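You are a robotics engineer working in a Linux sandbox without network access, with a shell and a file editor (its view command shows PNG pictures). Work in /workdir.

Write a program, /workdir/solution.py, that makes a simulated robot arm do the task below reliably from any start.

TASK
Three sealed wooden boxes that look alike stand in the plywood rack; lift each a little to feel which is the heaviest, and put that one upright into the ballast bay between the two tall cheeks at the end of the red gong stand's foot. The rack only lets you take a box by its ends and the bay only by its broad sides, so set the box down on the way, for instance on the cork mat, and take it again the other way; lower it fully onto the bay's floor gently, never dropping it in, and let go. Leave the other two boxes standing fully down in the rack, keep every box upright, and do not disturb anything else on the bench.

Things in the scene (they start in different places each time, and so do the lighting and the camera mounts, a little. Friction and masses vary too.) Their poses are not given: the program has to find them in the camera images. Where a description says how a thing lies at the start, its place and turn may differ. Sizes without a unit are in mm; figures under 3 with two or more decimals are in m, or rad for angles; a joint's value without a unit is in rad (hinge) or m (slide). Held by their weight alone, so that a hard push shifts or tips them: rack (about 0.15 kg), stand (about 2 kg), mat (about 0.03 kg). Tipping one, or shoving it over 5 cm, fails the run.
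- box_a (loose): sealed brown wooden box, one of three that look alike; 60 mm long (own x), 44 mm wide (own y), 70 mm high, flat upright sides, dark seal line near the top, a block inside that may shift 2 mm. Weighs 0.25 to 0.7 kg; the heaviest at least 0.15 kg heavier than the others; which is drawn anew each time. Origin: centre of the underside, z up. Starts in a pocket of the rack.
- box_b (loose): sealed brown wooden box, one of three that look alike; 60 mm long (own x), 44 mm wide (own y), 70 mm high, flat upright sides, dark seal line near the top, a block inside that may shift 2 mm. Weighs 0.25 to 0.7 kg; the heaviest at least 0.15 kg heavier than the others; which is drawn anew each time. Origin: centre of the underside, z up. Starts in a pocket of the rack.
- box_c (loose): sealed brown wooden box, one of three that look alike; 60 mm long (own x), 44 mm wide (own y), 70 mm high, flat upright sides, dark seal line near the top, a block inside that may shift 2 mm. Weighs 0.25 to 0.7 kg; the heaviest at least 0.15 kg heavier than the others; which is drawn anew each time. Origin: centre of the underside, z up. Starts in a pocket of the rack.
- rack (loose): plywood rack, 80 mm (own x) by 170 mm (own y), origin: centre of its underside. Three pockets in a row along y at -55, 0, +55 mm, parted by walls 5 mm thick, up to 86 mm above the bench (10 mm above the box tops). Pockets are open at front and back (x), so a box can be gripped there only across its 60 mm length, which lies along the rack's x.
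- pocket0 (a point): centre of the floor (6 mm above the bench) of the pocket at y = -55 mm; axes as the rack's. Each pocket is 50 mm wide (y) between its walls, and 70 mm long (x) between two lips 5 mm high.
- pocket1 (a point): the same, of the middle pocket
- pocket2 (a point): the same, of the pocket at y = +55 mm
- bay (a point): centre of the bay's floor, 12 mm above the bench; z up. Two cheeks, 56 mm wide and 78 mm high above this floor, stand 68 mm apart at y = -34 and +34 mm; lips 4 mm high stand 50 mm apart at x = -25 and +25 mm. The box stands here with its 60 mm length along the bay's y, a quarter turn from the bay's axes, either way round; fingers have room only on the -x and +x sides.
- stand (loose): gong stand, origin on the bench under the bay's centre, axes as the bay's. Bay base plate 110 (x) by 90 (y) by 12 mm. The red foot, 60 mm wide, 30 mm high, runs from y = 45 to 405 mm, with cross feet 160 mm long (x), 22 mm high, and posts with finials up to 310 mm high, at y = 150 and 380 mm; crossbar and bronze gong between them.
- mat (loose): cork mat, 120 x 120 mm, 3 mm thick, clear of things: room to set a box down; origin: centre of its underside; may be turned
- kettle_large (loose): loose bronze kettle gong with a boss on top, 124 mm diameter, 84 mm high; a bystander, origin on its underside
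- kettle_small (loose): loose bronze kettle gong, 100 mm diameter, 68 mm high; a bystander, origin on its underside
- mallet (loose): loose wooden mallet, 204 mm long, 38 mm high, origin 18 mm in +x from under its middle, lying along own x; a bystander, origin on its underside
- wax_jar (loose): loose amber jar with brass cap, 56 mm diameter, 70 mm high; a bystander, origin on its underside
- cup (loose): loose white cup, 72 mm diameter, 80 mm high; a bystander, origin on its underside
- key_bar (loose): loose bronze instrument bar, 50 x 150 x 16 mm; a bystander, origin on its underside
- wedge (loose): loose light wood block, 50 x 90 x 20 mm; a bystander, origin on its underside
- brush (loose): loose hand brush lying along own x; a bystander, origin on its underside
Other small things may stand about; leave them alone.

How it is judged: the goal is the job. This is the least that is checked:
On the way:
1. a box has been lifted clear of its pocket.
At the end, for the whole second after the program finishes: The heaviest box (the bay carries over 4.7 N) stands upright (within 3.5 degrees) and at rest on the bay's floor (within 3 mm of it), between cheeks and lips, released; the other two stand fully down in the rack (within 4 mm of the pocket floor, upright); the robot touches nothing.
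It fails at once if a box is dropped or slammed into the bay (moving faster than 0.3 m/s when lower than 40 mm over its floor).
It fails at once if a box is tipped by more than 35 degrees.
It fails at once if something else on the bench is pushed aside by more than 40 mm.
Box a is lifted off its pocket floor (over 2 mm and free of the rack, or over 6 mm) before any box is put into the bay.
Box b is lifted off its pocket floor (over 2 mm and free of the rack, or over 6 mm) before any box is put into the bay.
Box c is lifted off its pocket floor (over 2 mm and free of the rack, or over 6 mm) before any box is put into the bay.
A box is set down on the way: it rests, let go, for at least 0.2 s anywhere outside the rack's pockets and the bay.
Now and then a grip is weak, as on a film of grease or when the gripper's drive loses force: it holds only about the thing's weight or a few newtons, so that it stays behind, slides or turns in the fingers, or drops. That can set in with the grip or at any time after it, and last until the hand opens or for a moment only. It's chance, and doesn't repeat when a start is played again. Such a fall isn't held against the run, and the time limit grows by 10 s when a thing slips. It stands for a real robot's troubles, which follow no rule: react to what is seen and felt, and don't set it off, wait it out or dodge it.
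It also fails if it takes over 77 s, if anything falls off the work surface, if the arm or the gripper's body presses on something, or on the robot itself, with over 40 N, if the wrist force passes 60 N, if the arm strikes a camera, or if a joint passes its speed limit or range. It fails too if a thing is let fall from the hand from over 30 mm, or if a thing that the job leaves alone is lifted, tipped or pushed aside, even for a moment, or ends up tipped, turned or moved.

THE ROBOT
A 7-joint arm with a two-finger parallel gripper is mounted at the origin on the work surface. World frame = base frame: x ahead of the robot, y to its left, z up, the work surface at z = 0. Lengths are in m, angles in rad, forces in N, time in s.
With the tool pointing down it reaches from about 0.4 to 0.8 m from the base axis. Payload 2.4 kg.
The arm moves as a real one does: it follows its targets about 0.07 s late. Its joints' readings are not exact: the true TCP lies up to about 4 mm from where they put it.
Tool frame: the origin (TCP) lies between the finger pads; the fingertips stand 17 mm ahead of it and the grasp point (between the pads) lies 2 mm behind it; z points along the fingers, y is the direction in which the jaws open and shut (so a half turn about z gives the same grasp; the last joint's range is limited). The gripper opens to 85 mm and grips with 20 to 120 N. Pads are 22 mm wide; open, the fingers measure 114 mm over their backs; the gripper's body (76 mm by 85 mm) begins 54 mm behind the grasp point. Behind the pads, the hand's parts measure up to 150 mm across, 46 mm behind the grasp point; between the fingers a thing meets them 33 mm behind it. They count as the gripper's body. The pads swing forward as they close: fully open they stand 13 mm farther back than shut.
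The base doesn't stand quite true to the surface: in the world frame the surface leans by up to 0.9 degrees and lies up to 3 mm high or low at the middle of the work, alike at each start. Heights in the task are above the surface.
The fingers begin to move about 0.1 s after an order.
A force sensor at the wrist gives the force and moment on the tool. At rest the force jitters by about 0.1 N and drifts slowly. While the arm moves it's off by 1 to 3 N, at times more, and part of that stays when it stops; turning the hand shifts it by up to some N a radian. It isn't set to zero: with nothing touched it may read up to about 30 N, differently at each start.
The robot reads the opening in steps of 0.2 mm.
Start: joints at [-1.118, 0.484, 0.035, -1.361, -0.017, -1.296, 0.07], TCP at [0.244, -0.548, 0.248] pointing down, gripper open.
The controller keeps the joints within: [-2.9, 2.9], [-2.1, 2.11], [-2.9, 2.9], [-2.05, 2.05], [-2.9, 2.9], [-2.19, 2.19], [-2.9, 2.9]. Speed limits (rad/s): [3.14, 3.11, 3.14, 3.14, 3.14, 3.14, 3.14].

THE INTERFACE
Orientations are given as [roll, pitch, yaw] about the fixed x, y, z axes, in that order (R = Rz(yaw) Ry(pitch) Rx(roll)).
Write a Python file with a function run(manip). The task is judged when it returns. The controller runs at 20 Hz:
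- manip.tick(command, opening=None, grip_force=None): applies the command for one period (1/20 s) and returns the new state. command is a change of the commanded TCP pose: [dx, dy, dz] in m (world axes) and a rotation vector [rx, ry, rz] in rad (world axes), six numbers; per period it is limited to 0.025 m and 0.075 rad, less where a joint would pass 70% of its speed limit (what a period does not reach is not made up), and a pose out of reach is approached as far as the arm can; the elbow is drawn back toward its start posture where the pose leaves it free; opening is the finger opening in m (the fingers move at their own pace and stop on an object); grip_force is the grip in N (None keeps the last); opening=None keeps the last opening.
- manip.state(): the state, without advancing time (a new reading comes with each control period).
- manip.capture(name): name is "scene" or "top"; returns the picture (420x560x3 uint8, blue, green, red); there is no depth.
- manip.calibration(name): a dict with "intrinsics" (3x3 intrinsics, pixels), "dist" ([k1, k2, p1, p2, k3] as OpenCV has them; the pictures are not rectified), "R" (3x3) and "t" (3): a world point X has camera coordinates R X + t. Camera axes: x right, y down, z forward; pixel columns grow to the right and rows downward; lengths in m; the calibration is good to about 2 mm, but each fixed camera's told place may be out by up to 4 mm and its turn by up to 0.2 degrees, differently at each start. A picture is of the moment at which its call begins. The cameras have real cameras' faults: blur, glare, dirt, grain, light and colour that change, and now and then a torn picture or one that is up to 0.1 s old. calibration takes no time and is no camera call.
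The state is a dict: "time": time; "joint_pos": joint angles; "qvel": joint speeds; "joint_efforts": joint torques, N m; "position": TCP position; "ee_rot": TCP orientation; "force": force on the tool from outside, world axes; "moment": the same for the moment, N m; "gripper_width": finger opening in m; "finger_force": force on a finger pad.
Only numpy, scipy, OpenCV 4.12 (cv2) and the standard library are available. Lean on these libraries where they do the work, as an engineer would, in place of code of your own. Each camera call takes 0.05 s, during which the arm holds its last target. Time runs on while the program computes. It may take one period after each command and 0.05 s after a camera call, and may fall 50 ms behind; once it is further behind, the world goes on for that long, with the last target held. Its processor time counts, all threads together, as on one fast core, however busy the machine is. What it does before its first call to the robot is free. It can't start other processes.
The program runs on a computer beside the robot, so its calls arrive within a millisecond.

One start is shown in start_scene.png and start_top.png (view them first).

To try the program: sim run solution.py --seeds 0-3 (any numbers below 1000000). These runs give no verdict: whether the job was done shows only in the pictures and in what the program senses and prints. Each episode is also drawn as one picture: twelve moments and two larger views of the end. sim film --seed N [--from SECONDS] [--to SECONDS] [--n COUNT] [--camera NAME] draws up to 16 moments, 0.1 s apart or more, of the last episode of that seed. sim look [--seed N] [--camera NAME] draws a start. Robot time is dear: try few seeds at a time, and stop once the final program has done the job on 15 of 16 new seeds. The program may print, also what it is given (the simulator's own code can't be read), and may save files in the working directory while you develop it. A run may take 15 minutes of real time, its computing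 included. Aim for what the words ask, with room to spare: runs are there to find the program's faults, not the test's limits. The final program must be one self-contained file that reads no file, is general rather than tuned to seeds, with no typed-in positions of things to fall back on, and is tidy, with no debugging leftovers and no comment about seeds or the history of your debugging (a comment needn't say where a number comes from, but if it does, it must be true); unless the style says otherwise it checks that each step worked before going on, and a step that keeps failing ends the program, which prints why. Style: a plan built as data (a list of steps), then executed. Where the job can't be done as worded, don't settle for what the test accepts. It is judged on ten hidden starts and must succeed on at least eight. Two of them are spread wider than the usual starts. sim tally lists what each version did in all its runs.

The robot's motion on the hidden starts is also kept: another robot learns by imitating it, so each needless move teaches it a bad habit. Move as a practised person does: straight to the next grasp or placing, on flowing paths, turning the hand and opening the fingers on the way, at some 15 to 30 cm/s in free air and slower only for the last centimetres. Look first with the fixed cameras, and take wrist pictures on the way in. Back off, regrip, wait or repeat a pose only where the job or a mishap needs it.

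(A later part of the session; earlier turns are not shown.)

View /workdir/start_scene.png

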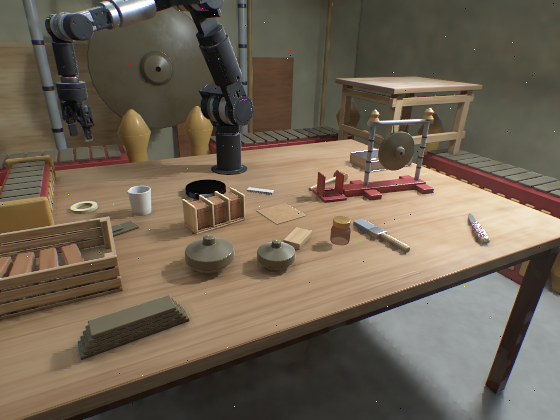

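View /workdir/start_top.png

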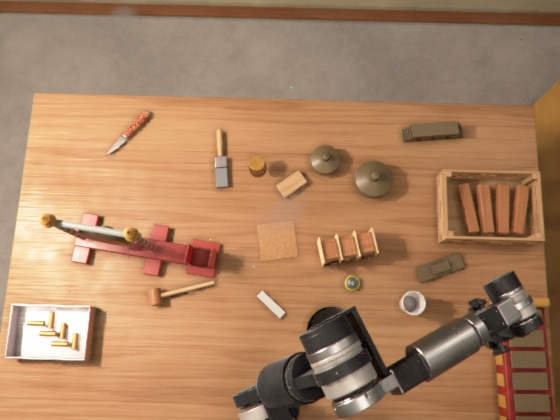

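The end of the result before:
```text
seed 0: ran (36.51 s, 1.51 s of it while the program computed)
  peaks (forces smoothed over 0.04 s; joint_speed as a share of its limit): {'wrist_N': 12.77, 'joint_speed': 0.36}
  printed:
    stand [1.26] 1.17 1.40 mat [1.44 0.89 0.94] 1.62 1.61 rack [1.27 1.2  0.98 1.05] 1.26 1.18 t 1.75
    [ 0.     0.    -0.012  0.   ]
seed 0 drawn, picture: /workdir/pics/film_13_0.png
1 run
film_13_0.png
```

View /workdir/pics/film_13_0.png

```bash
cd /workdir; cat > pl.py <<'E'
import pickle,sys,numpy as np
np.set_printoptions(precision=2,suppress=True,linewidth=200,floatmode='fixed')
log=pickle.load(open(sys.argv[1],'rb'))[0]
a,b=float(sys.argv[2]),float(sys.argv[3]); st=int(sys.argv[4]) if len(sys.argv)>4 else 1
for s in log[::st]:
    if a<=s['time']<=b: print('%.2f %-6s z%.1f'%(s['time'],s['tag'],s['position'][2]*1e3),'e',(s['position']-s['cmd'][:3])*1e3,'F',s['force'],'M',s['moment']*100,'w%.1f ff%.0f'%(s['gripper_width']*1e3,s['finger_force']))
E
python3 pl.py exp1.pkl 3.5 12.5; python3 pl.py exp1.pkl 12.5 37 3
```

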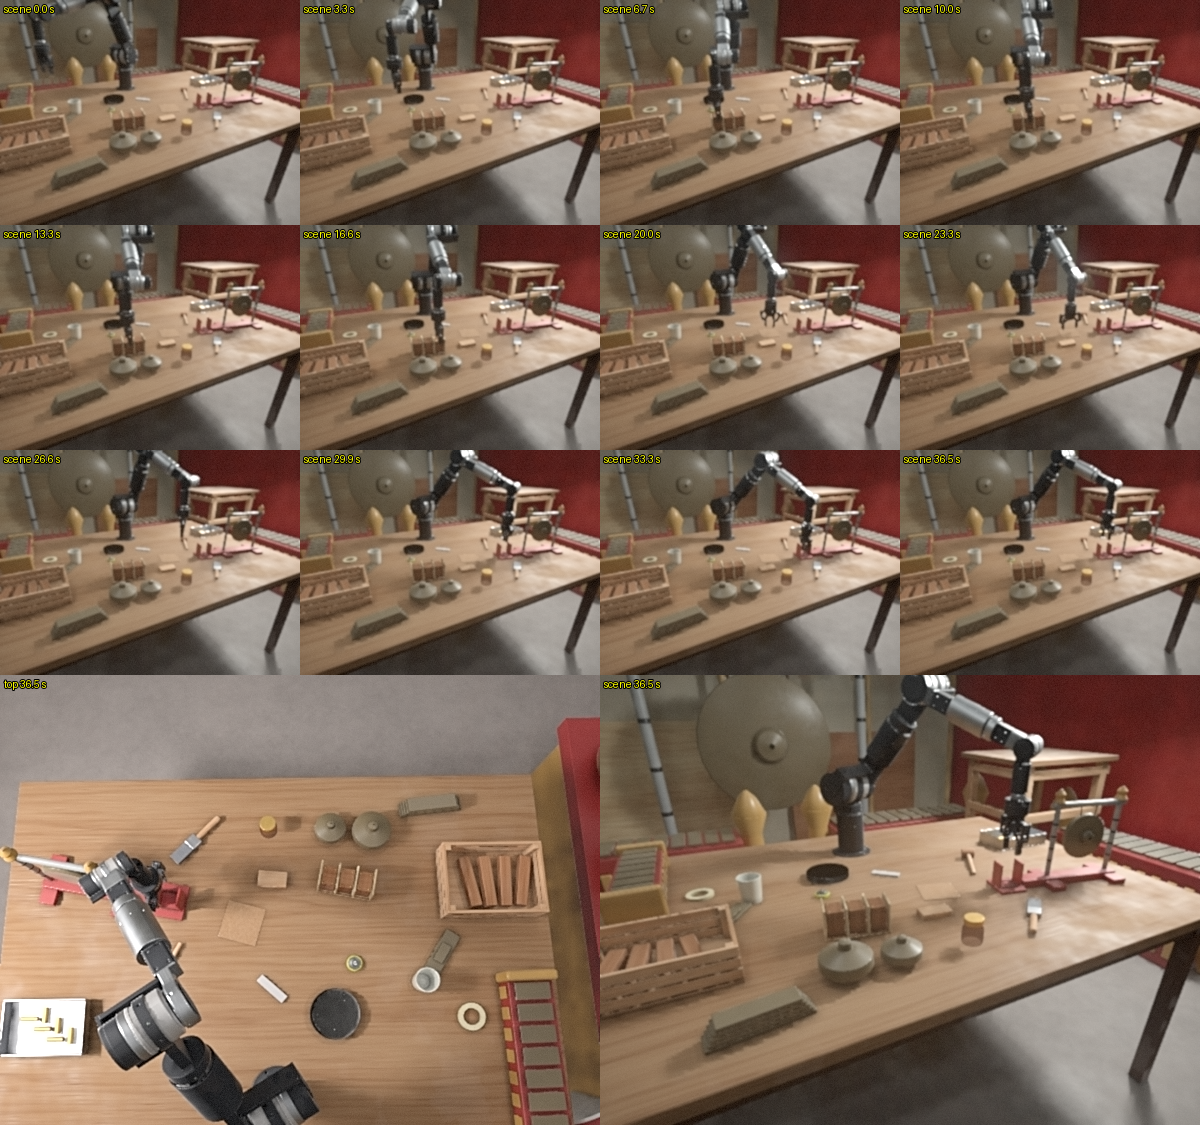

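```text
3.50 go     z189.3 e [-12.58  -9.35   5.43] F [  7.43  12.13 -20.30] M [49.30 -5.88 13.52] w85.5 ff0
3.55 go     z186.1 e [-10.90  -8.30   7.25] F [  7.75  11.15 -20.13] M [49.83 -8.36 11.69] w85.5 ff0
3.60 go     z181.6 e [-9.47 -6.80  8.93] F [  6.56  12.17 -20.28] M [51.34 -8.34 13.65] w85.5 ff0
3.65 go     z175.7 e [-7.71 -5.32 10.12] F [  6.85  11.99 -19.94] M [51.54 -9.17 13.33] w85.5 ff0
3.70 go     z168.7 e [-5.97 -3.90 10.71] F [  7.31  11.69 -19.49] M [ 50.63 -10.01  13.11] w85.5 ff0
3.75 go     z160.9 e [-4.52 -2.62 10.76] F [  7.35  12.02 -20.10] M [51.63 -9.23 14.60] w85.5 ff0
3.80 go     z152.9 e [-3.31 -1.69 10.47] F [  7.25  11.86 -20.06] M [51.57 -6.14 11.36] w85.5 ff0
3.85 go     z145.4 e [-1.83 -1.40 10.41] F [  7.67  11.78 -19.84] M [50.15 -7.23 12.86] w85.5 ff0
3.90 go     z137.9 e [-0.78 -1.26 10.06] F [  7.39  11.40 -20.56] M [49.63 -9.91 13.59] w85.5 ff0
3.95 go     z130.5 e [-0.36 -1.06  9.37] F [  7.12  12.03 -20.31] M [48.55 -7.75 10.15] w85.5 ff0
4.00 go     z123.3 e [-0.24 -0.85  8.58] F [  6.44  12.08 -20.31] M [49.53 -6.84 12.44] w85.5 ff0
4.05 go     z116.6 e [-0.16 -0.69  7.91] F [  7.05  11.61 -20.13] M [49.38 -6.79 14.76] w85.5 ff0
4.10 go     z110.3 e [-0.12 -0.63  7.56] F [  7.04  11.29 -20.06] M [49.37 -7.43 12.82] w85.5 ff0
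4.15 go     z104.3 e [-0.06 -0.61  7.53] F [  6.92  11.35 -20.14] M [50.59 -6.56 13.10] w85.5 ff0
4.20 go     z98.5 e [ 0.03 -0.59  7.61] F [  7.21  11.26 -19.54] M [46.71 -4.98 13.96] w85.5 ff0
4.25 go     z92.6 e [ 0.12 -0.56  7.66] F [  6.98  11.26 -19.60] M [48.32 -7.07 14.13] w85.5 ff0
4.30 go     z86.6 e [ 0.17 -0.53  7.63] F [  7.03  11.46 -19.67] M [47.04 -7.23 12.16] w85.5 ff0
4.35 go     z80.6 e [ 0.19 -0.49  7.55] F [  6.96  11.24 -20.30] M [47.97 -5.46 13.60] w85.5 ff0
4.40 go     z74.6 e [ 0.19 -0.40  7.25] F [  6.41  11.82 -19.89] M [47.77 -6.69 12.90] w85.5 ff0
4.45 go     z68.7 e [ 0.15 -0.20  5.65] F [  7.19  11.94 -20.67] M [48.96 -7.16 12.80] w85.5 ff0
4.50 go     z63.7 e [-0.10  0.04  3.05] F [  7.00  11.69 -20.83] M [47.78 -6.00 13.82] w85.5 ff0
4.55 go     z60.3 e [-0.38  0.20  0.74] F [  7.12  12.08 -20.94] M [50.40 -5.56 12.26] w85.5 ff0
4.60 rest   z58.9 e [-0.44  0.19 -0.73] F [  6.96  11.82 -20.66] M [49.35 -6.65 11.92] w85.5 ff0
4.65 rest   z58.8 e [-0.27  0.06 -0.77] F [  7.08  11.69 -19.69] M [48.07 -7.41 12.45] w85.5 ff0
4.70 rest   z58.8 e [-0.28  0.00 -0.80] F [  6.67  11.71 -20.04] M [46.72 -4.81 12.78] w85.5 ff0
4.75 rest   z58.8 e [-0.28 -0.03 -0.78] F [  6.76  11.56 -20.02] M [49.31 -4.80 14.34] w85.5 ff0
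4.80 rest   z58.9 e [-0.26 -0.08 -0.67] F [  6.84  11.68 -20.21] M [49.07 -5.45 12.46] w85.5 ff0
4.85 rest   z59.1 e [-0.22 -0.14 -0.49] F [  6.88  11.47 -20.12] M [48.87 -7.50 13.65] w85.5 ff0
4.90 close  z59.3 e [-0.17 -0.20 -0.28] F [  6.93  11.67 -20.08] M [47.73 -4.76 12.75] w85.5 ff0
4.95 close  z59.5 e [-0.12 -0.27 -0.08] F [  6.92  11.76 -20.11] M [48.28 -7.92 14.89] w85.5 ff0
5.00 close  z59.7 e [-0.09 -0.32  0.08] F [  6.81  11.67 -20.01] M [49.76 -5.38 13.76] w79.8 ff0
5.05 close  z59.8 e [-0.06 -0.37  0.20] F [  6.70  11.62 -20.04] M [48.28 -5.96 13.56] w73.2 ff0
5.10 close  z59.9 e [-0.05 -0.42  0.29] F [  6.78  11.63 -20.20] M [48.62 -6.97 12.29] w66.2 ff0
5.15 close  z60.3 e [ 0.28 -0.55  0.67] F [ 1.64 16.20 20.60] M [129.10  53.64  12.83] w59.3 ff55
5.20 close  z60.5 e [ 0.42 -0.53  0.90] F [  4.10  12.16 -22.38] M [59.08 25.63 12.20] w59.1 ff67
5.25 close  z60.4 e [ 0.56 -0.32  0.84] F [  6.66  10.91 -21.26] M [44.93  7.81 13.59] w59.1 ff67
5.30 close  z60.4 e [ 0.65 -0.20  0.84] F [  6.60  11.33 -21.56] M [41.82  6.12 15.03] w59.1 ff67
5.35 close  z60.4 e [ 0.66 -0.20  0.83] F [  6.28  11.53 -19.91] M [44.62 18.75 14.43] w59.1 ff67
5.40 close  z60.4 e [ 0.66 -0.21  0.83] F [  5.90  11.81 -19.58] M [49.86 25.03 14.39] w59.1 ff67
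5.45 close  z60.4 e [ 0.67 -0.22  0.83] F [  6.21  11.94 -19.06] M [53.39 19.28 11.94] w59.1 ff67
5.50 close  z60.4 e [ 0.67 -0.22  0.82] F [  6.20  11.92 -18.84] M [54.38 18.90 12.65] w59.1 ff67
5.55 close  z60.4 e [ 0.67 -0.22  0.82] F [  6.44  11.99 -18.12] M [56.87 16.89 13.72] w59.1 ff67
5.60 close  z60.4 e [ 0.66 -0.23  0.82] F [  6.38  12.03 -17.97] M [59.48 15.98 11.02] w59.1 ff67
5.65 close  z60.4 e [ 0.67 -0.23  0.82] F [  6.42  12.40 -17.48] M [60.95 18.14 12.99] w59.1 ff67
5.70 lift   z60.4 e [ 0.66 -0.24  0.12] F [  6.87  12.33 -17.66] M [57.86  4.10 13.69] w59.1 ff67
5.75 lift   z60.5 e [ 0.57 -0.21 -1.81] F [  7.64  11.18 -22.72] M [ 43.83 -15.37  12.71] w59.1 ff67
5.80 lift   z61.0 e [-0.23  0.02 -3.50] F [  6.97  11.64 -23.95] M [49.96 -8.53 14.46] w59.1 ff67
5.85 lift   z62.4 e [-1.00  0.22 -4.33] F [  6.92  11.55 -24.00] M [50.69 -7.31 13.22] w59.1 ff67
5.90 lift   z64.4 e [-1.53  0.33 -4.56] F [  6.68  11.29 -23.64] M [50.49 -5.43 12.99] w59.1 ff67
5.95 lift   z66.8 e [-1.63  0.30 -4.06] F [  7.12  11.65 -23.60] M [50.37 -3.94 12.48] w59.1 ff67
6.00 lift   z69.4 e [-1.17  0.09 -2.16] F [  7.21  11.94 -22.97] M [50.55 -3.95 13.13] w59.1 ff67
6.05 weigh  z71.3 e [-0.49 -0.18 -0.26] F [  6.91  11.56 -22.95] M [49.49 -8.87 12.49] w59.1 ff67
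6.10 weigh  z72.1 e [-0.06 -0.32  0.52] F [  7.08  11.85 -23.20] M [49.63 -7.90 12.14] w59.1 ff67
6.15 weigh  z72.1 e [-0.04 -0.28  0.54] F [  6.83  11.74 -23.98] M [51.05 -5.04 13.05] w59.1 ff67
6.20 weigh  z72.2 e [-0.05 -0.23  0.55] F [  6.89  11.77 -23.64] M [50.96 -7.38 11.69] w59.1 ff67
6.25 weigh  z72.2 e [-0.02 -0.20  0.55] F [  6.84  11.73 -23.68] M [50.40 -7.44 12.02] w59.1 ff67
6.30 weigh  z72.1 e [-0.02 -0.18  0.53] F [  6.74  11.75 -23.88] M [51.83 -7.62 13.44] w59.1 ff67
6.35 weigh  z72.1 e [-0.02 -0.26  0.54] F [  6.86  11.75 -23.63] M [50.06 -6.88 13.55] w59.1 ff67
6.40 weigh  z72.2 e [-0.02 -0.28  0.55] F [  6.83  11.64 -23.77] M [50.24 -6.72 14.31] w59.1 ff67
6.45 weigh  z72.1 e [-0.01 -0.28  0.54] F [  6.82  11.78 -23.76] M [51.66 -6.65 12.38] w59.1 ff67
6.50 weigh  z72.1 e [-0.00 -0.28  0.54] F [  6.94  11.86 -23.75] M [51.58 -6.70 11.40] w59.1 ff67
6.55 weigh  z72.1 e [ 0.01 -0.29  0.54] F [  6.83  11.70 -23.79] M [49.53 -5.86 12.99] w59.1 ff67
6.60 weigh  z72.2 e [ 0.10 -0.32  0.60] F [  6.85  11.65 -23.63] M [51.26 -6.27 13.55] w59.1 ff67
6.65 weigh  z72.3 e [ 0.19 -0.36  0.66] F [  6.90  11.68 -23.78] M [50.30 -7.24 13.75] w59.1 ff67
6.70 weigh  z72.3 e [ 0.22 -0.38  0.67] F [  6.88  11.77 -23.71] M [48.65 -5.31 13.65] w59.1 ff67
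6.75 lower  z72.3 e [ 0.23 -0.38  1.32] F [  6.97  11.86 -23.57] M [50.63 -5.09 13.67] w59.1 ff67
6.80 lower  z72.2 e [ 0.21 -0.39  2.19] F [  6.89  11.74 -23.31] M [50.64 -8.23 10.69] w59.1 ff67
6.85 lower  z71.6 e [ 0.21 -0.42  2.61] F [  6.96  11.72 -23.28] M [52.36 -4.14 12.78] w59.1 ff67
6.90 lower  z70.8 e [ 0.57 -0.56  2.72] F [  6.63  11.58 -23.00] M [49.99 -5.78 11.95] w59.1 ff67
6.95 lower  z69.8 e [ 0.90 -0.69  2.70] F [  6.88  11.66 -23.20] M [48.32 -6.98 12.83] w59.1 ff67
7.00 lower  z68.6 e [ 0.96 -0.70  2.54] F [  6.89  11.79 -23.40] M [49.81 -7.90 13.82] w59.1 ff67
7.05 lower  z67.4 e [ 0.77 -0.62  2.25] F [  6.91  11.39 -23.28] M [49.77 -6.40 12.62] w59.1 ff67
7.10 lower  z66.1 e [ 0.54 -0.52  1.97] F [  6.87  11.89 -23.28] M [50.66 -7.37 11.63] w59.1 ff67
7.15 lower  z64.9 e [ 0.37 -0.45  1.78] F [  6.87  11.83 -23.28] M [50.79 -6.56 12.64] w59.1 ff67
7.20 lower  z63.8 e [ 0.29 -0.41  1.67] F [  6.82  11.79 -23.47] M [49.67 -5.54 13.70] w59.1 ff67
7.25 lower  z62.8 e [ 0.25 -0.40  1.61] F [  6.81  11.73 -23.71] M [49.87 -6.54 13.13] w59.1 ff67
7.30 lower  z61.8 e [ 0.23 -0.39  1.59] F [  6.92  11.60 -23.55] M [50.45 -6.86 12.69] w59.1 ff67
7.35 lower  z60.8 e [ 0.21 -0.38  1.58] F [  7.12  11.71 -23.17] M [48.72 -5.20 12.22] w59.1 ff67
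7.40 lower  z60.4 e [ 0.26 -0.37  1.75] F [ 4.89 14.17 -6.36] M [89.18 42.45  9.78] w59.1 ff68
7.45 down   z60.4 e [ 0.26 -0.38  1.75] F [ 5.45 14.75 -8.40] M [101.71  29.10   9.98] w59.1 ff68
7.50 down   z60.4 e [ 0.26 -0.38  1.75] F [ 5.22 14.70 -8.22] M [101.40  34.00  10.00] w59.1 ff68
7.55 down   z60.4 e [ 0.26 -0.38  1.75] F [ 4.91 14.96 -7.91] M [104.48  39.10  10.16] w59.1 ff68
7.60 down   z60.4 e [ 0.26 -0.38  1.75] F [ 4.90 14.86 -8.00] M [104.19  39.82  13.03] w59.1 ff68
7.65 open   z60.4 e [ 0.26 -0.38  1.75] F [ 4.56 14.46 -7.82] M [97.66 45.15 13.91] w59.1 ff68
7.70 open   z60.4 e [ 0.27 -0.37  1.75] F [ 4.07 14.65 -7.68] M [100.32  52.43   8.74] w59.1 ff68
7.75 open   z59.9 e [ 0.66 -0.58  1.33] F [  7.17  11.45 -19.21] M [46.14 -9.88 11.74] w65.0 ff0
7.80 open   z59.7 e [ 0.66 -0.61  1.08] F [  7.07  11.73 -19.83] M [48.62 -6.28 12.91] w71.9 ff0
7.85 open   z59.5 e [ 0.55 -0.59  0.92] F [  6.95  11.61 -19.98] M [49.45 -5.36 12.95] w78.7 ff0
7.90 open   z59.4 e [ 0.46 -0.56  0.79] F [  6.89  11.78 -19.86] M [48.73 -7.59 13.55] w84.4 ff0
7.95 open   z59.3 e [ 0.39 -0.52  0.68] F [  6.99  11.73 -19.96] M [49.93 -7.27 13.64] w85.0 ff0
8.00 open   z59.2 e [ 0.34 -0.47  0.59] F [  6.91  11.71 -19.92] M [48.46 -5.41 12.85] w85.0 ff0
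8.05 open   z59.1 e [ 0.28 -0.49  0.53] F [  7.00  11.82 -20.10] M [49.00 -7.09 12.30] w85.0 ff0
8.10 open   z59.1 e [ 0.25 -0.50  0.49] F [  7.11  11.85 -19.84] M [48.66 -7.89 13.36] w85.0 ff0
8.15 open   z59.1 e [ 0.22 -0.47  0.45] F [  6.95  11.78 -19.87] M [47.84 -5.97 12.84] w85.0 ff0
8.20 open   z59.0 e [ 0.21 -0.45  0.42] F [  7.03  11.63 -20.00] M [49.17 -6.97 12.46] w85.0 ff0
8.25 hop    z59.0 e [ 0.22 -0.43 -0.45] F [  7.00  11.57 -19.76] M [50.59 -7.12 12.74] w85.0 ff0
8.30 hop    z59.0 e [ 0.13 -0.37 -2.98] F [  7.51  11.48 -20.23] M [47.15 -9.96 13.33] w85.0 ff0
8.35 hop    z59.8 e [-0.77 -0.02 -6.47] F [  6.76  11.16 -20.36] M [48.92 -8.78 11.77] w85.0 ff0
8.40 hop    z62.6 e [-1.82  0.35 -9.67] F [  6.65  11.53 -20.87] M [48.24 -4.33 11.98] w85.0 ff0
8.45 hop    z68.0 e [ -2.09   0.36 -11.89] F [  6.18  11.66 -20.98] M [48.32 -7.31 12.44] w85.0 ff0
8.50 hop    z75.9 e [ -1.74   0.08 -13.27] F [  6.85  11.80 -21.05] M [47.16 -7.72 12.75] w85.0 ff0
8.55 hop    z85.7 e [ -1.21  -0.59 -12.42] F [  7.01  11.21 -20.55] M [49.22 -7.26 12.70] w85.0 ff0
8.60 hop    z95.9 e [-0.89 -2.89 -9.24] F [  7.17  11.06 -19.95] M [47.71 -7.06 13.81] w85.0 ff0
8.65 hop    z104.6 e [-0.96 -6.27 -5.28] F [  6.77   9.60 -19.78] M [43.14 -5.43 12.43] w85.0 ff0
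8.70 hop    z110.8 e [-1.32 -9.63 -2.04] F [  6.72  10.02 -18.86] M [40.29 -4.76 13.43] w85.0 ff0
8.75 hop    z114.7 e [ -1.54 -12.69   0.72] F [  7.06  10.62 -19.04] M [42.70 -1.86 12.53] w85.0 ff0
8.80 hop    z116.4 e [ -1.51 -14.69   2.26] F [  7.47  10.60 -19.54] M [42.59 -8.27 13.19] w85.0 ff0
8.85 hop    z116.2 e [ -1.96 -13.52   2.12] F [  6.19  11.62 -20.38] M [46.70 -4.75 11.98] w85.0 ff0
8.90 hop    z115.1 e [ -1.83 -10.00   2.82] F [  6.83  11.50 -19.93] M [50.36 -7.43 13.53] w85.0 ff0
8.95 hop    z113.3 e [-0.94 -5.75  4.57] F [  6.05  11.94 -19.91] M [54.80 -8.52 12.00] w85.0 ff0
9.00 hop    z110.6 e [ 0.20 -2.28  7.52] F [  6.92  12.02 -18.66] M [54.36 -6.81 13.51] w85.0 ff0
9.05 hop    z106.3 e [1.32 0.63 9.58] F [  6.72  11.94 -18.94] M [54.13 -8.06 14.18] w85.0 ff0
9.10 hop    z100.2 e [1.81 2.52 9.38] F [  6.79  12.11 -19.56] M [51.88 -9.23 14.17] w85.0 ff0
9.15 hop    z93.2 e [1.53 2.96 8.31] F [  7.28  11.77 -19.72] M [49.74 -6.03 13.68] w85.0 ff0
9.20 hop    z86.3 e [1.08 2.81 7.32] F [  7.01  11.34 -20.35] M [47.76 -6.38 11.81] w85.0 ff0
9.25 hop    z79.8 e [0.73 2.39 6.74] F [  6.92  11.63 -19.90] M [49.73 -8.01 12.89] w85.0 ff0
9.30 hop    z73.7 e [0.50 1.81 6.34] F [  6.80  11.41 -20.35] M [49.31 -6.59 12.60] w85.0 ff0
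9.35 hop    z67.9 e [0.25 1.20 4.88] F [  7.21  11.51 -20.40] M [49.12 -7.44 13.15] w85.0 ff0
9.40 hop    z63.1 e [-0.11  0.83  2.63] F [  6.48  11.46 -20.17] M [48.21 -6.94 13.92] w85.0 ff0
9.45 hop    z59.9 e [-0.44  0.61  0.28] F [  6.86  11.67 -20.54] M [48.04 -5.88 14.26] w85.0 ff0
9.50 rest   z58.6 e [-0.54  0.41 -1.05] F [  6.70  11.62 -20.67] M [47.75 -7.16 12.19] w85.0 ff0
9.55 rest   z58.6 e [-0.40  0.18 -1.02] F [  7.20  11.56 -19.58] M [47.45 -9.19 12.62] w85.0 ff0
9.60 rest   z58.6 e [-0.44  0.05 -1.04] F [  7.05  11.51 -19.76] M [47.12 -7.03 12.92] w85.0 ff0
9.65 rest   z58.7 e [-0.46 -0.02 -0.98] F [  6.94  11.40 -19.93] M [46.54 -8.18 13.70] w85.0 ff0
9.70 rest   z58.8 e [-0.43 -0.08 -0.82] F [  6.88  11.56 -19.96] M [47.02 -5.48 13.69] w85.0 ff0
9.75 rest   z59.0 e [-0.39 -0.15 -0.61] F [  6.79  11.41 -20.00] M [48.09 -6.38 12.63] w85.0 ff0
9.80 close  z59.2 e [-0.34 -0.21 -0.40] F [  6.91  11.66 -20.09] M [49.91 -6.82 11.90] w85.0 ff0
9.85 close  z59.4 e [-0.32 -0.27 -0.24] F [  7.03  11.61 -19.79] M [46.35 -6.41 13.51] w85.0 ff0
9.90 close  z59.5 e [-0.30 -0.32 -0.12] F [  6.80  11.69 -20.11] M [47.72 -7.70 10.85] w79.5 ff0
9.95 close  z59.6 e [-0.29 -0.36 -0.03] F [  6.91  11.61 -19.89] M [49.64 -6.22 16.78] w72.8 ff0
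10.00 close  z59.7 e [-0.29 -0.40  0.02] F [  6.96  11.53 -19.99] M [48.27 -6.13 11.38] w65.8 ff0
10.05 close  z60.3 e [ 0.55 -0.63  0.65] F [ 1.20 14.51 -9.92] M [100.56 125.78  11.89] w59.1 ff64
10.10 close  z60.4 e [ 0.52 -0.69  0.72] F [  5.95  11.60 -24.81] M [51.18  7.24 14.62] w59.1 ff66
10.15 close  z60.4 e [ 0.53 -0.68  0.72] F [  6.77  11.59 -23.58] M [49.18  3.06 12.11] w59.1 ff66
10.20 close  z60.4 e [ 0.53 -0.68  0.72] F [  6.77  11.49 -23.37] M [47.13  3.80 11.59] w59.1 ff66
10.25 close  z60.4 e [ 0.53 -0.68  0.72] F [  7.06  11.50 -23.62] M [47.31 -9.95 13.27] w59.1 ff66
10.30 close  z60.4 e [ 0.53 -0.68  0.72] F [  7.26  11.49 -23.67] M [47.60 -7.82 12.20] w59.1 ff66
10.35 close  z60.4 e [ 0.50 -0.67  0.72] F [  7.50  11.44 -24.14] M [ 48.20 -15.22  14.14] w59.1 ff66
10.40 close  z60.4 e [ 0.40 -0.69  0.71] F [  7.35  12.06 -24.41] M [ 55.12 -12.52  13.06] w59.1 ff66
10.45 close  z60.4 e [ 0.23 -0.79  0.71] F [  7.05  11.94 -25.22] M [ 53.92 -10.64  12.68] w59.1 ff66
10.50 close  z60.4 e [ 0.15 -0.86  0.72] F [  7.11  11.95 -25.20] M [ 54.62 -12.85  15.46] w59.1 ff66
10.55 close  z60.4 e [ 0.11 -0.90  0.72] F [  7.15  11.94 -25.43] M [ 53.54 -11.88  13.72] w59.1 ff66
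10.60 lift   z60.4 e [ 0.05 -0.91  0.03] F [  7.41  11.73 -25.23] M [ 49.86 -15.62  12.17] w59.1 ff66
10.65 lift   z60.4 e [-0.25 -0.85 -1.92] F [  7.70  11.47 -24.60] M [ 47.49 -23.08  12.71] w59.1 ff66
10.70 lift   z60.7 e [-1.10 -0.64 -3.82] F [  7.23  11.63 -26.61] M [51.45 -6.60 12.45] w59.1 ff66
10.75 lift   z62.0 e [-1.89 -0.42 -4.78] F [  6.24  11.46 -26.67] M [52.45 -0.85 13.47] w59.1 ff66
10.80 lift   z64.2 e [-1.94 -0.32 -4.77] F [  6.24  11.44 -26.61] M [54.61 -4.17 12.78] w59.1 ff66
10.85 lift   z67.0 e [-1.46 -0.50 -3.91] F [  6.56  11.32 -26.51] M [49.34 -5.62 11.77] w59.1 ff66
10.90 lift   z69.8 e [-0.82 -0.72 -1.84] F [  7.19  11.48 -25.66] M [51.34 -7.21 13.40] w59.1 ff66
10.95 weigh  z71.7 e [-0.22 -0.92  0.07] F [  7.24  11.40 -25.51] M [51.50 -7.51 14.28] w59.1 ff66
11.00 weigh  z72.4 e [ 0.07 -0.99  0.78] F [  7.28  11.56 -26.00] M [ 49.52 -10.62  13.74] w59.1 ff66
11.05 weigh  z72.4 e [-0.01 -0.93  0.75] F [  6.84  11.74 -26.65] M [51.73 -3.42 13.79] w59.1 ff66
11.10 weigh  z72.4 e [-0.02 -0.90  0.77] F [  6.97  11.45 -26.25] M [50.89 -8.11 13.58] w59.1 ff66
11.15 weigh  z72.4 e [-0.02 -0.90  0.77] F [  6.92  11.60 -26.39] M [50.41 -6.64 14.23] w59.1 ff66
< truncated lines 155-171 >
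...2.00 lower  z66.0 e [ 0.57 -0.12  1.78] F [  6.92  11.47 -26.17] M [50.38 -5.31 12.57] w59.1 ff66
12.05 lower  z64.8 e [ 0.44 -0.02  1.62] F [  6.71  11.69 -26.29] M [50.61 -7.24 12.34] w59.1 ff66
12.10 lower  z63.8 e [0.40 0.05 1.54] F [  6.82  11.56 -26.17] M [49.48 -6.67 11.78] w59.1 ff66
12.15 lower  z62.8 e [0.39 0.11 1.51] F [  7.12  11.57 -26.04] M [50.34 -8.36 11.55] w59.1 ff66
12.20 lower  z61.8 e [0.40 0.18 1.49] F [  6.97  11.51 -25.79] M [52.60 -6.21 11.99] w59.1 ff66
12.25 lower  z60.8 e [0.41 0.24 1.47] F [  6.92  11.92 -25.93] M [51.45 -6.48 13.34] w59.1 ff66
12.30 lower  z60.3 e [0.46 0.27 1.65] F [ 4.12 14.42 -8.55] M [83.46 37.02 12.91] w59.1 ff68
12.35 down   z60.3 e [0.46 0.26 1.65] F [  4.41  14.54 -11.28] M [91.03 31.10 11.69] w59.1 ff68
12.40 down   z60.3 e [0.46 0.27 1.66] F [  4.06  14.44 -11.43] M [89.77 35.65 13.03] w59.1 ff68
12.45 down   z60.3 e [0.46 0.27 1.66] F [  4.03  14.32 -11.61] M [90.87 35.13 13.37] w59.1 ff68
12.50 down   z60.3 e [0.46 0.27 1.66] F [  4.18  14.32 -11.64] M [90.45 34.88 10.08] w59.1 ff68
12.60 open   z60.3 e [0.46 0.27 1.66] F [  4.28  14.29 -11.84] M [88.01 36.93 11.88] w59.1 ff68
12.75 open   z59.8 e [ 0.95 -0.07  1.18] F [  6.75  11.70 -19.87] M [49.29 -5.45 13.23] w78.7 ff0
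12.90 open   z59.5 e [ 0.82 -0.13  0.88] F [  6.97  11.79 -19.82] M [48.40 -8.36 14.13] w85.0 ff0
13.05 open   z59.1 e [ 0.46 -0.07  0.48] F [  6.93  11.55 -19.94] M [49.53 -5.56 14.37] w85.0 ff0
13.20 hop    z59.1 e [ 0.35 -0.04 -2.97] F [  7.40  11.58 -20.00] M [ 49.57 -10.25  12.78] w85.0 ff0
13.35 hop    z68.1 e [ -2.06   0.29 -11.79] F [  7.23  11.66 -20.99] M [50.36 -6.57 12.29] w85.0 ff0
13.50 hop    z96.1 e [-1.15 -3.59 -9.08] F [  6.67  11.75 -19.80] M [48.64 -8.17 12.22] w85.0 ff0
13.65 hop    z114.6 e [ -2.02 -13.28   0.57] F [  5.82  10.60 -19.82] M [41.57 -0.38 11.68] w85.0 ff0
13.80 hop    z115.3 e [ -1.50 -10.19   2.98] F [  6.27  11.21 -19.03] M [53.51 -5.26 10.77] w85.0 ff0
13.95 hop    z106.5 e [1.24 0.60 9.72] F [  6.41  12.33 -18.87] M [53.80 -9.11 12.84] w85.0 ff0
14.10 hop    z86.0 e [0.66 2.88 7.03] F [  6.63  12.22 -19.34] M [50.47 -6.23 12.59] w85.0 ff0
14.25 hop    z68.0 e [0.08 1.16 4.86] F [  7.07  11.46 -20.36] M [47.89 -7.43 13.64] w85.0 ff0
14.40 rest   z58.7 e [-0.62  0.33 -1.02] F [  6.99  11.41 -20.63] M [48.09 -5.21 12.78] w85.0 ff0
14.55 rest   z58.7 e [-0.50 -0.09 -0.96] F [  6.86  11.63 -19.97] M [50.44 -7.44 12.18] w85.0 ff0
14.70 close  z59.3 e [-0.41 -0.33 -0.41] F [  6.98  11.56 -19.89] M [48.48 -8.30 13.24] w85.0 ff0
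14.85 close  z59.6 e [-0.36 -0.53 -0.05] F [  6.88  11.54 -19.98] M [48.08 -7.19 13.24] w72.8 ff0
15.00 close  z60.3 e [ 0.22 -0.82  0.63] F [  5.01  11.63 -21.96] M [50.64 15.48 16.09] w59.1 ff66
15.15 close  z60.3 e [ 0.24 -0.79  0.60] F [  6.37  11.75 -21.52] M [50.64  1.87 13.40] w59.1 ff66
15.30 close  z60.3 e [ 0.19 -1.03  0.65] F [  7.36  12.26 -20.26] M [60.41 -9.88 11.55] w59.9 ff10
15.45 close  z60.3 e [ 0.16 -1.04  0.64] F [  7.64  12.14 -19.95] M [ 56.14 -14.96  12.92] w59.9 ff10
15.60 lift   z61.2 e [-0.56 -0.82 -3.36] F [  7.57  11.15 -21.11] M [ 45.98 -13.40  13.33] w59.9 ff9
15.75 lift   z68.3 e [-0.58 -0.67 -2.72] F [  6.53  11.60 -20.74] M [51.98 10.01 12.79] w59.9 ff7
15.90 weigh  z72.7 e [ 0.21 -0.68  0.98] F [  6.36  11.60 -20.63] M [48.92 10.62 13.96] w59.8 ff10
16.05 weigh  z72.7 e [ 0.21 -0.67  0.97] F [  6.14  11.24 -19.97] M [42.99  9.01 13.79] w59.8 ff10
16.20 weigh  z72.7 e [ 0.23 -0.63  0.98] F [  6.49  10.98 -20.12] M [38.52  3.23 14.56] w59.8 ff10
16.35 weigh  z72.6 e [ 0.27 -0.43  0.96] F [  6.65  10.96 -19.98] M [37.13  1.88 12.58] w59.8 ff10
16.50 weigh  z72.6 e [ 0.29 -0.34  0.96] F [  6.63  11.03 -19.84] M [37.64  2.96 13.17] w59.8 ff10
16.65 carry  z73.7 e [-0.29  0.05 -5.65] F [  7.53  11.53 -21.63] M [ 47.18 -17.81  13.93] w59.8 ff10
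16.80 carry  z89.6 e [ -1.01  -0.13 -12.49] F [  7.34  11.86 -21.49] M [ 47.81 -11.14  12.04] w59.3 ff9
16.95 carry  z120.4 e [ -0.16  -0.69 -11.28] F [  7.01  11.02 -20.17] M [48.15 -7.39 12.73] w40.2 ff0
17.10 carry  z150.5 e [  0.70  -1.20 -10.39] F [  7.50  11.52 -19.56] M [46.77 -8.92 14.12] w40.0 ff0
17.25 carry  z174.8 e [ 4.58 -8.73 -2.69] F [  7.08  10.52 -18.79] M [41.72 -8.61 14.39] w40.0 ff0
17.40 carry  z181.2 e [  6.71 -14.56   1.85] F [  6.61  11.09 -20.00] M [42.18 -6.55 12.07] w40.0 ff0
17.55 carry  z180.0 e [  6.40 -15.04   0.94] F [  6.73  12.58 -21.15] M [45.25 -1.98 12.38] w40.0 ff0
17.70 carry  z180.1 e [  6.42 -14.44   1.32] F [  5.51  11.69 -20.01] M [43.42 -2.37 11.55] w40.0 ff0
17.85 carry  z179.9 e [  6.43 -14.44   1.37] F [  6.88  12.41 -20.37] M [40.79 -1.41 11.87] w40.0 ff0
18.00 carry  z179.6 e [  6.42 -14.48   1.36] F [  5.46  12.58 -20.49] M [37.45 -0.99 10.87] w40.0 ff0
18.15 carry  z179.3 e [  6.42 -14.53   1.37] F [  5.12  11.81 -20.46] M [36.78 -1.79 10.88] w40.0 ff0
18.30 carry  z177.2 e [  5.51 -11.46   6.35] F [  6.27  12.29 -19.00] M [36.18 -0.54  8.10] w40.0 ff0
18.45 carry  z162.4 e [ 2.69 -4.23 12.03] F [  4.88  12.66 -19.48] M [36.81 -0.88  9.49] w40.0 ff0
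18.60 carry  z139.4 e [ 0.15  1.13 10.67] F [  4.66  13.04 -20.02] M [36.21 -2.76  7.25] w40.0 ff0
18.75 carry  z119.1 e [-0.20  1.41  8.77] F [  5.63  11.95 -19.53] M [32.81 -1.47  7.59] w40.0 ff0
18.90 carry  z100.7 e [0.28 0.14 8.08] F [  5.76  12.19 -19.92] M [31.92 -3.61  7.66] w40.0 ff0
19.05 carry  z82.4 e [ 0.18 -0.24  7.28] F [  5.51  11.81 -19.88] M [33.68 -2.08  8.33] w40.0 ff0
19.20 carry  z68.5 e [-0.44 -0.85  0.99] F [  5.31  11.89 -20.33] M [30.76 -1.55  7.19] w40.0 ff0
19.35 hover  z66.8 e [-1.09 -0.86 -0.70] F [  5.40  12.00 -20.28] M [32.04 -1.90  5.73] w40.0 ff0
19.50 hover  z67.8 e [-0.39 -0.57  0.27] F [  5.57  12.13 -19.91] M [31.71 -2.71  6.92] w40.0 ff0
19.65 creep  z68.3 e [ 0.17 -0.38  1.78] F [  5.58  12.19 -19.68] M [31.22 -0.82  7.71] w40.0 ff0
19.80 creep  z65.3 e [ 0.15 -0.36  1.84] F [  5.46  12.32 -19.96] M [32.59 -3.30  6.99] w40.0 ff0
19.95 creep  z61.9 e [-0.02 -0.38  1.40] F [  5.45  11.82 -19.80] M [30.38 -0.70  7.14] w40.0 ff0
20.10 creep  z58.9 e [ 0.06 -0.35  1.43] F [  5.64  11.89 -19.86] M [32.15 -2.02  6.97] w40.0 ff0
20.25 creep  z56.0 e [ 0.09 -0.34  1.47] F [  5.52  12.06 -19.93] M [31.81 -2.32  9.15] w40.0 ff0
20.40 creep  z53.0 e [ 0.10 -0.34  1.48] F [  5.50  12.02 -19.80] M [31.83 -3.01  7.66] w40.0 ff0
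20.55 creep  z50.0 e [ 0.10 -0.33  1.49] F [  5.57  11.99 -19.96] M [31.84 -2.99  5.84] w40.0 ff0
20.70 creep  z47.0 e [ 0.11 -0.33  1.49] F [  5.77  12.13 -20.15] M [33.84 -4.53  7.75] w40.0 ff0
20.85 creep  z44.0 e [ 0.11 -0.33  1.49] F [  5.57  11.92 -19.60] M [32.63 -3.86  6.55] w40.0 ff0
21.00 creep  z41.0 e [ 0.11 -0.33  1.49] F [  5.35  11.96 -19.82] M [32.30 -2.08  6.59] w40.0 ff0
21.15 down   z38.1 e [ 0.06 -0.34  0.55] F [  5.81  12.25 -20.09] M [33.01 -1.28  6.80] w40.0 ff0
21.30 down   z37.7 e [ 0.04 -0.35  0.20] F [  5.57  12.41 -19.90] M [32.89 -1.56  7.91] w40.0 ff0
21.75 open   z37.9 e [ 0.24 -0.33  0.41] F [  5.65  12.40 -19.96] M [33.89 -4.62  8.31] w40.0 ff0
21.90 open   z37.8 e [ 0.18 -0.27  0.32] F [  5.58  12.24 -19.76] M [31.51 -1.70  7.95] w53.1 ff0
22.05 open   z37.8 e [ 0.29 -0.31  0.34] F [  5.55  12.18 -19.76] M [31.84 -1.92  8.05] w74.5 ff0
22.20 open   z37.8 e [ 0.33 -0.25  0.34] F [  5.65  12.20 -19.84] M [31.45 -1.05  7.81] w85.0 ff0
22.65 turn   z37.8 e [ 0.15 -0.35  0.34] F [  5.44  12.09 -19.77] M [33.74 -3.12  7.44] w85.0 ff0
22.80 turn   z37.6 e [ 0.83 -0.44  0.11] F [  5.49  12.27 -20.18] M [32.62 -3.38  6.84] w85.0 ff0
22.95 turn   z37.3 e [ 0.15 -0.02 -0.21] F [  4.66  12.42 -20.00] M [29.07 -3.30  4.54] w85.0 ff0
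23.10 turn   z37.4 e [ 0.17 -0.10 -0.13] F [  4.57  12.38 -19.79] M [26.39 -7.15  3.24] w85.0 ff0
23.25 turn   z37.4 e [ 0.18 -0.21 -0.14] F [  4.76  11.61 -19.75] M [22.67 -9.46  0.79] w85.0 ff0
23.40 turn   z37.3 e [ 0.17 -0.22 -0.16] F [  4.63  11.45 -19.71] M [ 20.49 -11.47  -1.86] w85.0 ff0
23.55 turn   z37.3 e [ 0.25 -0.19 -0.18] F [  4.89  11.41 -19.95] M [ 19.38 -13.86  -4.72] w85.0 ff0
23.70 turn   z37.3 e [ 0.41 -0.12 -0.19] F [  3.68  11.00 -19.78] M [ 19.73 -17.90  -7.15] w85.0 ff0
23.85 turn   z37.3 e [ 0.63  0.00 -0.20] F [  4.71  10.98 -19.70] M [ 19.70 -22.19  -7.85] w85.0 ff0
24.00 turn   z37.3 e [ 0.62  0.36 -0.23] F [  4.19  10.23 -19.92] M [ 16.98 -23.99  -8.56] w85.0 ff0
24.15 rest   z37.2 e [-0.40 -0.27 -0.33] F [  4.31  10.49 -19.82] M [ 19.62 -23.71  -7.98] w85.0 ff0
24.60 close  z38.0 e [-0.20 -0.01  0.52] F [  4.46  10.61 -19.81] M [ 19.89 -24.55  -9.60] w85.0 ff0
24.75 close  z38.2 e [ 0.11 -0.36  0.72] F [  4.26  10.34 -20.03] M [ 18.20 -26.03  -8.09] w65.8 ff0
24.90 close  z38.0 e [ 0.06 -0.33  0.48] F [  4.39  10.45 -20.04] M [ 19.61 -25.32  -9.56] w43.4 ff0
25.05 close  z37.9 e [ 0.05 -0.26  0.38] F [  4.49  10.40 -20.08] M [ 18.94 -25.74  -7.86] w20.8 ff0
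25.20 close  z37.9 e [ 0.08 -0.29  0.35] F [  4.40  10.46 -19.94] M [ 18.45 -23.30  -8.84] w20.0 ff0
25.65 carry  z37.8 e [ 0.11 -0.36 -0.89] F [  4.46  10.12 -20.07] M [ 18.17 -24.10  -8.88] w20.0 ff0
25.80 carry  z42.9 e [-0.92 -0.37 -8.35] F [  3.92  10.24 -21.30] M [ 18.09 -23.92  -9.10] w20.0 ff0
25.95 carry  z65.6 e [ -0.49  -0.52 -12.60] F [  4.68  10.58 -20.14] M [ 20.78 -24.20  -8.65] w20.0 ff0
26.10 carry  z96.6 e [  0.40  -0.20 -11.31] F [  4.62  10.14 -19.23] M [ 19.82 -25.93 -10.89] w20.0 ff0
26.25 carry  z127.0 e [-1.32 -5.71 -9.75] F [  3.99   9.41 -19.44] M [ 15.52 -23.09  -7.65] w20.0 ff0
26.40 carry  z149.7 e [ -2.89 -14.73  -1.91] F [  4.81   8.31 -19.63] M [ 12.22 -22.36  -9.72] w20.0 ff0
26.55 carry  z158.2 e [ -4.02 -17.63   1.43] F [  4.69  10.23 -20.27] M [ 19.90 -25.94  -9.56] w20.0 ff0
26.70 carry  z162.1 e [ -4.46 -16.73   0.32] F [  4.20  10.56 -20.38] M [ 21.09 -27.78  -9.36] w20.0 ff0
26.85 carry  z167.1 e [ -4.46 -16.71   0.28] F [  3.11   9.94 -20.31] M [ 19.96 -29.09 -10.32] w20.0 ff0
27.00 carry  z172.1 e [ -4.15 -15.82   0.44] F [  3.78   9.33 -19.54] M [ 24.35 -33.00 -10.95] w20.0 ff0
27.15 carry  z176.0 e [-2.22 -9.15  1.85] F [  5.07   9.76 -19.64] M [ 28.99 -33.06 -10.39] w20.0 ff0
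27.30 carry  z171.2 e [-0.15 -1.92  8.91] F [  5.40   9.82 -19.75] M [ 26.61 -34.29  -9.42] w20.0 ff0
27.45 carry  z156.7 e [0.00 0.00 2.12] F [  4.93   9.70 -20.35] M [ 25.46 -32.53 -11.06] w20.0 ff0
27.60 hover  z154.5 e [-0.33 -1.68 -0.13] F [  4.73   9.64 -20.01] M [ 26.21 -32.90 -10.23] w20.0 ff0
27.75 hover  z155.4 e [-0.04 -0.97  0.84] F [  4.72   9.64 -19.80] M [ 24.95 -34.51  -9.78] w20.0 ff0
28.20 creep  z154.9 e [ 0.11 -0.52  1.29] F [  4.74   9.46 -19.85] M [ 22.66 -35.70 -10.54] w20.0 ff0
28.35 creep  z152.3 e [ 0.16 -0.11  1.73] F [  4.75   9.69 -19.98] M [ 24.44 -34.93 -11.71] w20.0 ff0
28.50 creep  z149.2 e [ 0.41 -0.25  1.64] F [  4.63   9.42 -19.92] M [ 24.29 -33.12  -9.19] w20.0 ff0
28.65 creep  z146.5 e [0.61 0.01 1.93] F [  5.11   9.57 -19.82] M [ 25.45 -33.52 -10.15] w20.0 ff0
28.80 creep  z143.6 e [0.63 0.00 2.00] F [  4.89   9.58 -19.73] M [ 25.84 -31.85  -9.52] w20.0 ff0
28.95 creep  z140.2 e [ 0.29 -0.20  1.67] F [  4.90   9.84 -19.78] M [ 25.38 -33.32 -11.10] w20.0 ff0
29.10 creep  z137.2 e [ 0.20 -0.27  1.58] F [  4.93   9.73 -19.72] M [ 23.06 -35.04  -9.79] w20.0 ff0
29.25 creep  z134.1 e [ 0.15 -0.31  1.53] F [  4.58   9.71 -19.89] M [ 24.80 -32.84 -11.10] w20.0 ff0
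29.40 creep  z131.1 e [ 0.13 -0.32  1.51] F [  4.66   9.57 -19.73] M [ 23.05 -34.30  -8.47] w20.0 ff0
29.55 creep  z128.1 e [ 0.12 -0.33  1.50] F [  4.76   9.90 -20.10] M [ 24.38 -33.23  -9.39] w20.0 ff0
29.70 creep  z125.1 e [ 0.11 -0.33  1.49] F [  5.06   9.66 -20.24] M [ 23.19 -34.66 -10.23] w20.0 ff0
29.85 creep  z122.1 e [ 0.11 -0.33  1.49] F [  5.05   9.99 -20.08] M [ 24.84 -34.11 -10.59] w20.0 ff0
30.00 creep  z119.1 e [ 0.11 -0.33  1.49] F [  4.82   9.73 -20.13] M [ 24.72 -34.36 -10.76] w20.0 ff0
30.15 creep  z116.1 e [ 0.11 -0.33  1.49] F [  4.61   9.56 -19.66] M [ 24.63 -33.31 -12.05] w20.0 ff0
30.30 creep  z113.1 e [ 0.11 -0.33  1.49] F [  5.04   9.64 -19.95] M [ 24.87 -32.88  -9.57] w20.0 ff0
30.45 creep  z110.1 e [ 0.11 -0.33  1.49] F [  4.83   9.60 -19.98] M [ 24.38 -35.31 -11.23] w20.0 ff0
30.60 creep  z107.1 e [ 0.11 -0.33  1.49] F [  4.92   9.48 -19.72] M [ 23.02 -32.54  -9.88] w20.0 ff0
30.75 creep  z104.1 e [ 0.11 -0.33  1.49] F [  4.47   9.90 -19.77] M [ 24.71 -31.27 -11.02] w20.0 ff0
30.90 creep  z101.1 e [ 0.11 -0.33  1.49] F [  4.80   9.58 -19.72] M [ 26.01 -34.34 -10.94] w20.0 ff0
31.05 creep  z98.1 e [ 0.11 -0.33  1.49] F [  4.79   9.79 -20.01] M [ 24.35 -36.07  -9.73] w20.0 ff0
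31.20 creep  z95.1 e [ 0.11 -0.33  1.49] F [  4.89   9.76 -19.75] M [ 24.60 -34.58 -10.44] w20.0 ff0
31.35 creep  z92.1 e [ 0.11 -0.33  1.49] F [  4.87   9.67 -19.84] M [ 24.57 -33.72 -10.45] w20.0 ff0
31.50 creep  z89.1 e [ 0.11 -0.33  1.49] F [  4.68   9.82 -19.71] M [ 25.53 -31.83  -9.79] w20.0 ff0
31.65 creep  z86.1 e [ 0.11 -0.33  1.49] F [  4.86   9.66 -19.78] M [ 24.39 -33.41 -10.20] w20.0 ff0
31.80 creep  z83.1 e [ 0.11 -0.33  1.49] F [  4.94   9.59 -19.77] M [ 25.36 -34.70  -8.67] w20.0 ff0
31.95 creep  z80.1 e [ 0.11 -0.34  1.49] F [  4.55   9.78 -19.88] M [ 26.96 -34.25 -11.53] w20.0 ff0
32.10 creep  z77.1 e [ 0.11 -0.34  1.49] F [  4.80   9.71 -19.89] M [ 24.91 -34.11 -10.76] w20.0 ff0
32.25 creep  z74.1 e [ 0.11 -0.33  1.49] F [  5.01   9.73 -20.12] M [ 25.64 -32.71  -9.70] w20.0 ff0
32.40 creep  z71.1 e [ 0.11 -0.34  1.49] F [  4.82   9.93 -19.81] M [ 25.53 -33.52 -11.59] w20.0 ff0
32.55 creep  z68.1 e [ 0.11 -0.33  1.49] F [  4.80   9.59 -19.83] M [ 24.42 -33.86  -9.26] w20.0 ff0
32.70 creep  z65.1 e [ 0.11 -0.33  1.49] F [  5.02   9.76 -19.62] M [ 25.37 -31.72 -10.23] w20.0 ff0
32.85 creep  z62.1 e [ 0.11 -0.33  1.49] F [  4.55   9.48 -19.86] M [ 25.42 -32.35 -12.66] w20.0 ff0
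33.00 creep  z59.1 e [ 0.11 -0.34  1.49] F [  4.70   9.60 -19.59] M [ 24.65 -33.75  -9.52] w20.0 ff0
33.15 creep  z56.1 e [ 0.11 -0.33  1.49] F [  5.24   9.84 -19.84] M [ 26.28 -32.98 -10.93] w20.0 ff0
33.30 down   z54.5 e [-0.11 -0.46 -0.04] F [  4.90   9.68 -19.98] M [ 25.26 -35.02 -10.52] w20.0 ff0
33.45 down   z54.6 e [-0.21 -0.53 -0.00] F [  4.85   9.84 -19.72] M [ 26.57 -33.52 -10.52] w20.0 ff0
33.90 open   z54.6 e [-0.35 -0.53  0.01] F [  5.01   9.61 -19.77] M [ 24.81 -34.32  -9.48] w25.9 ff0
34.05 open   z54.9 e [-0.06 -0.46  0.33] F [  4.86   9.65 -19.71] M [ 23.74 -33.76  -9.58] w48.2 ff0
34.20 open   z55.1 e [ 0.11 -0.32  0.50] F [  4.95   9.71 -19.81] M [ 25.80 -33.44 -11.97] w69.3 ff0
34.35 open   z54.9 e [ 0.09 -0.32  0.33] F [  5.03   9.65 -19.89] M [ 24.66 -34.18 -10.98] w70.1 ff0
34.50 leave  z56.2 e [-0.32 -0.52 -5.91] F [  4.97   9.75 -20.52] M [ 23.87 -34.31 -11.42] w70.1 ff0
34.65 leave  z72.4 e [ -0.67  -0.90 -12.39] F [  4.76   9.67 -20.51] M [ 25.28 -34.58 -11.39] w70.1 ff0
34.80 leave  z103.0 e [  0.55  -0.78 -10.56] F [  4.77  10.30 -20.15] M [ 25.58 -34.38  -9.92] w70.1 ff0
34.95 leave  z128.2 e [ 1.30 -0.50 -2.98] F [  4.91   9.41 -19.09] M [ 25.54 -34.78 -10.45] w70.1 ff0
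```

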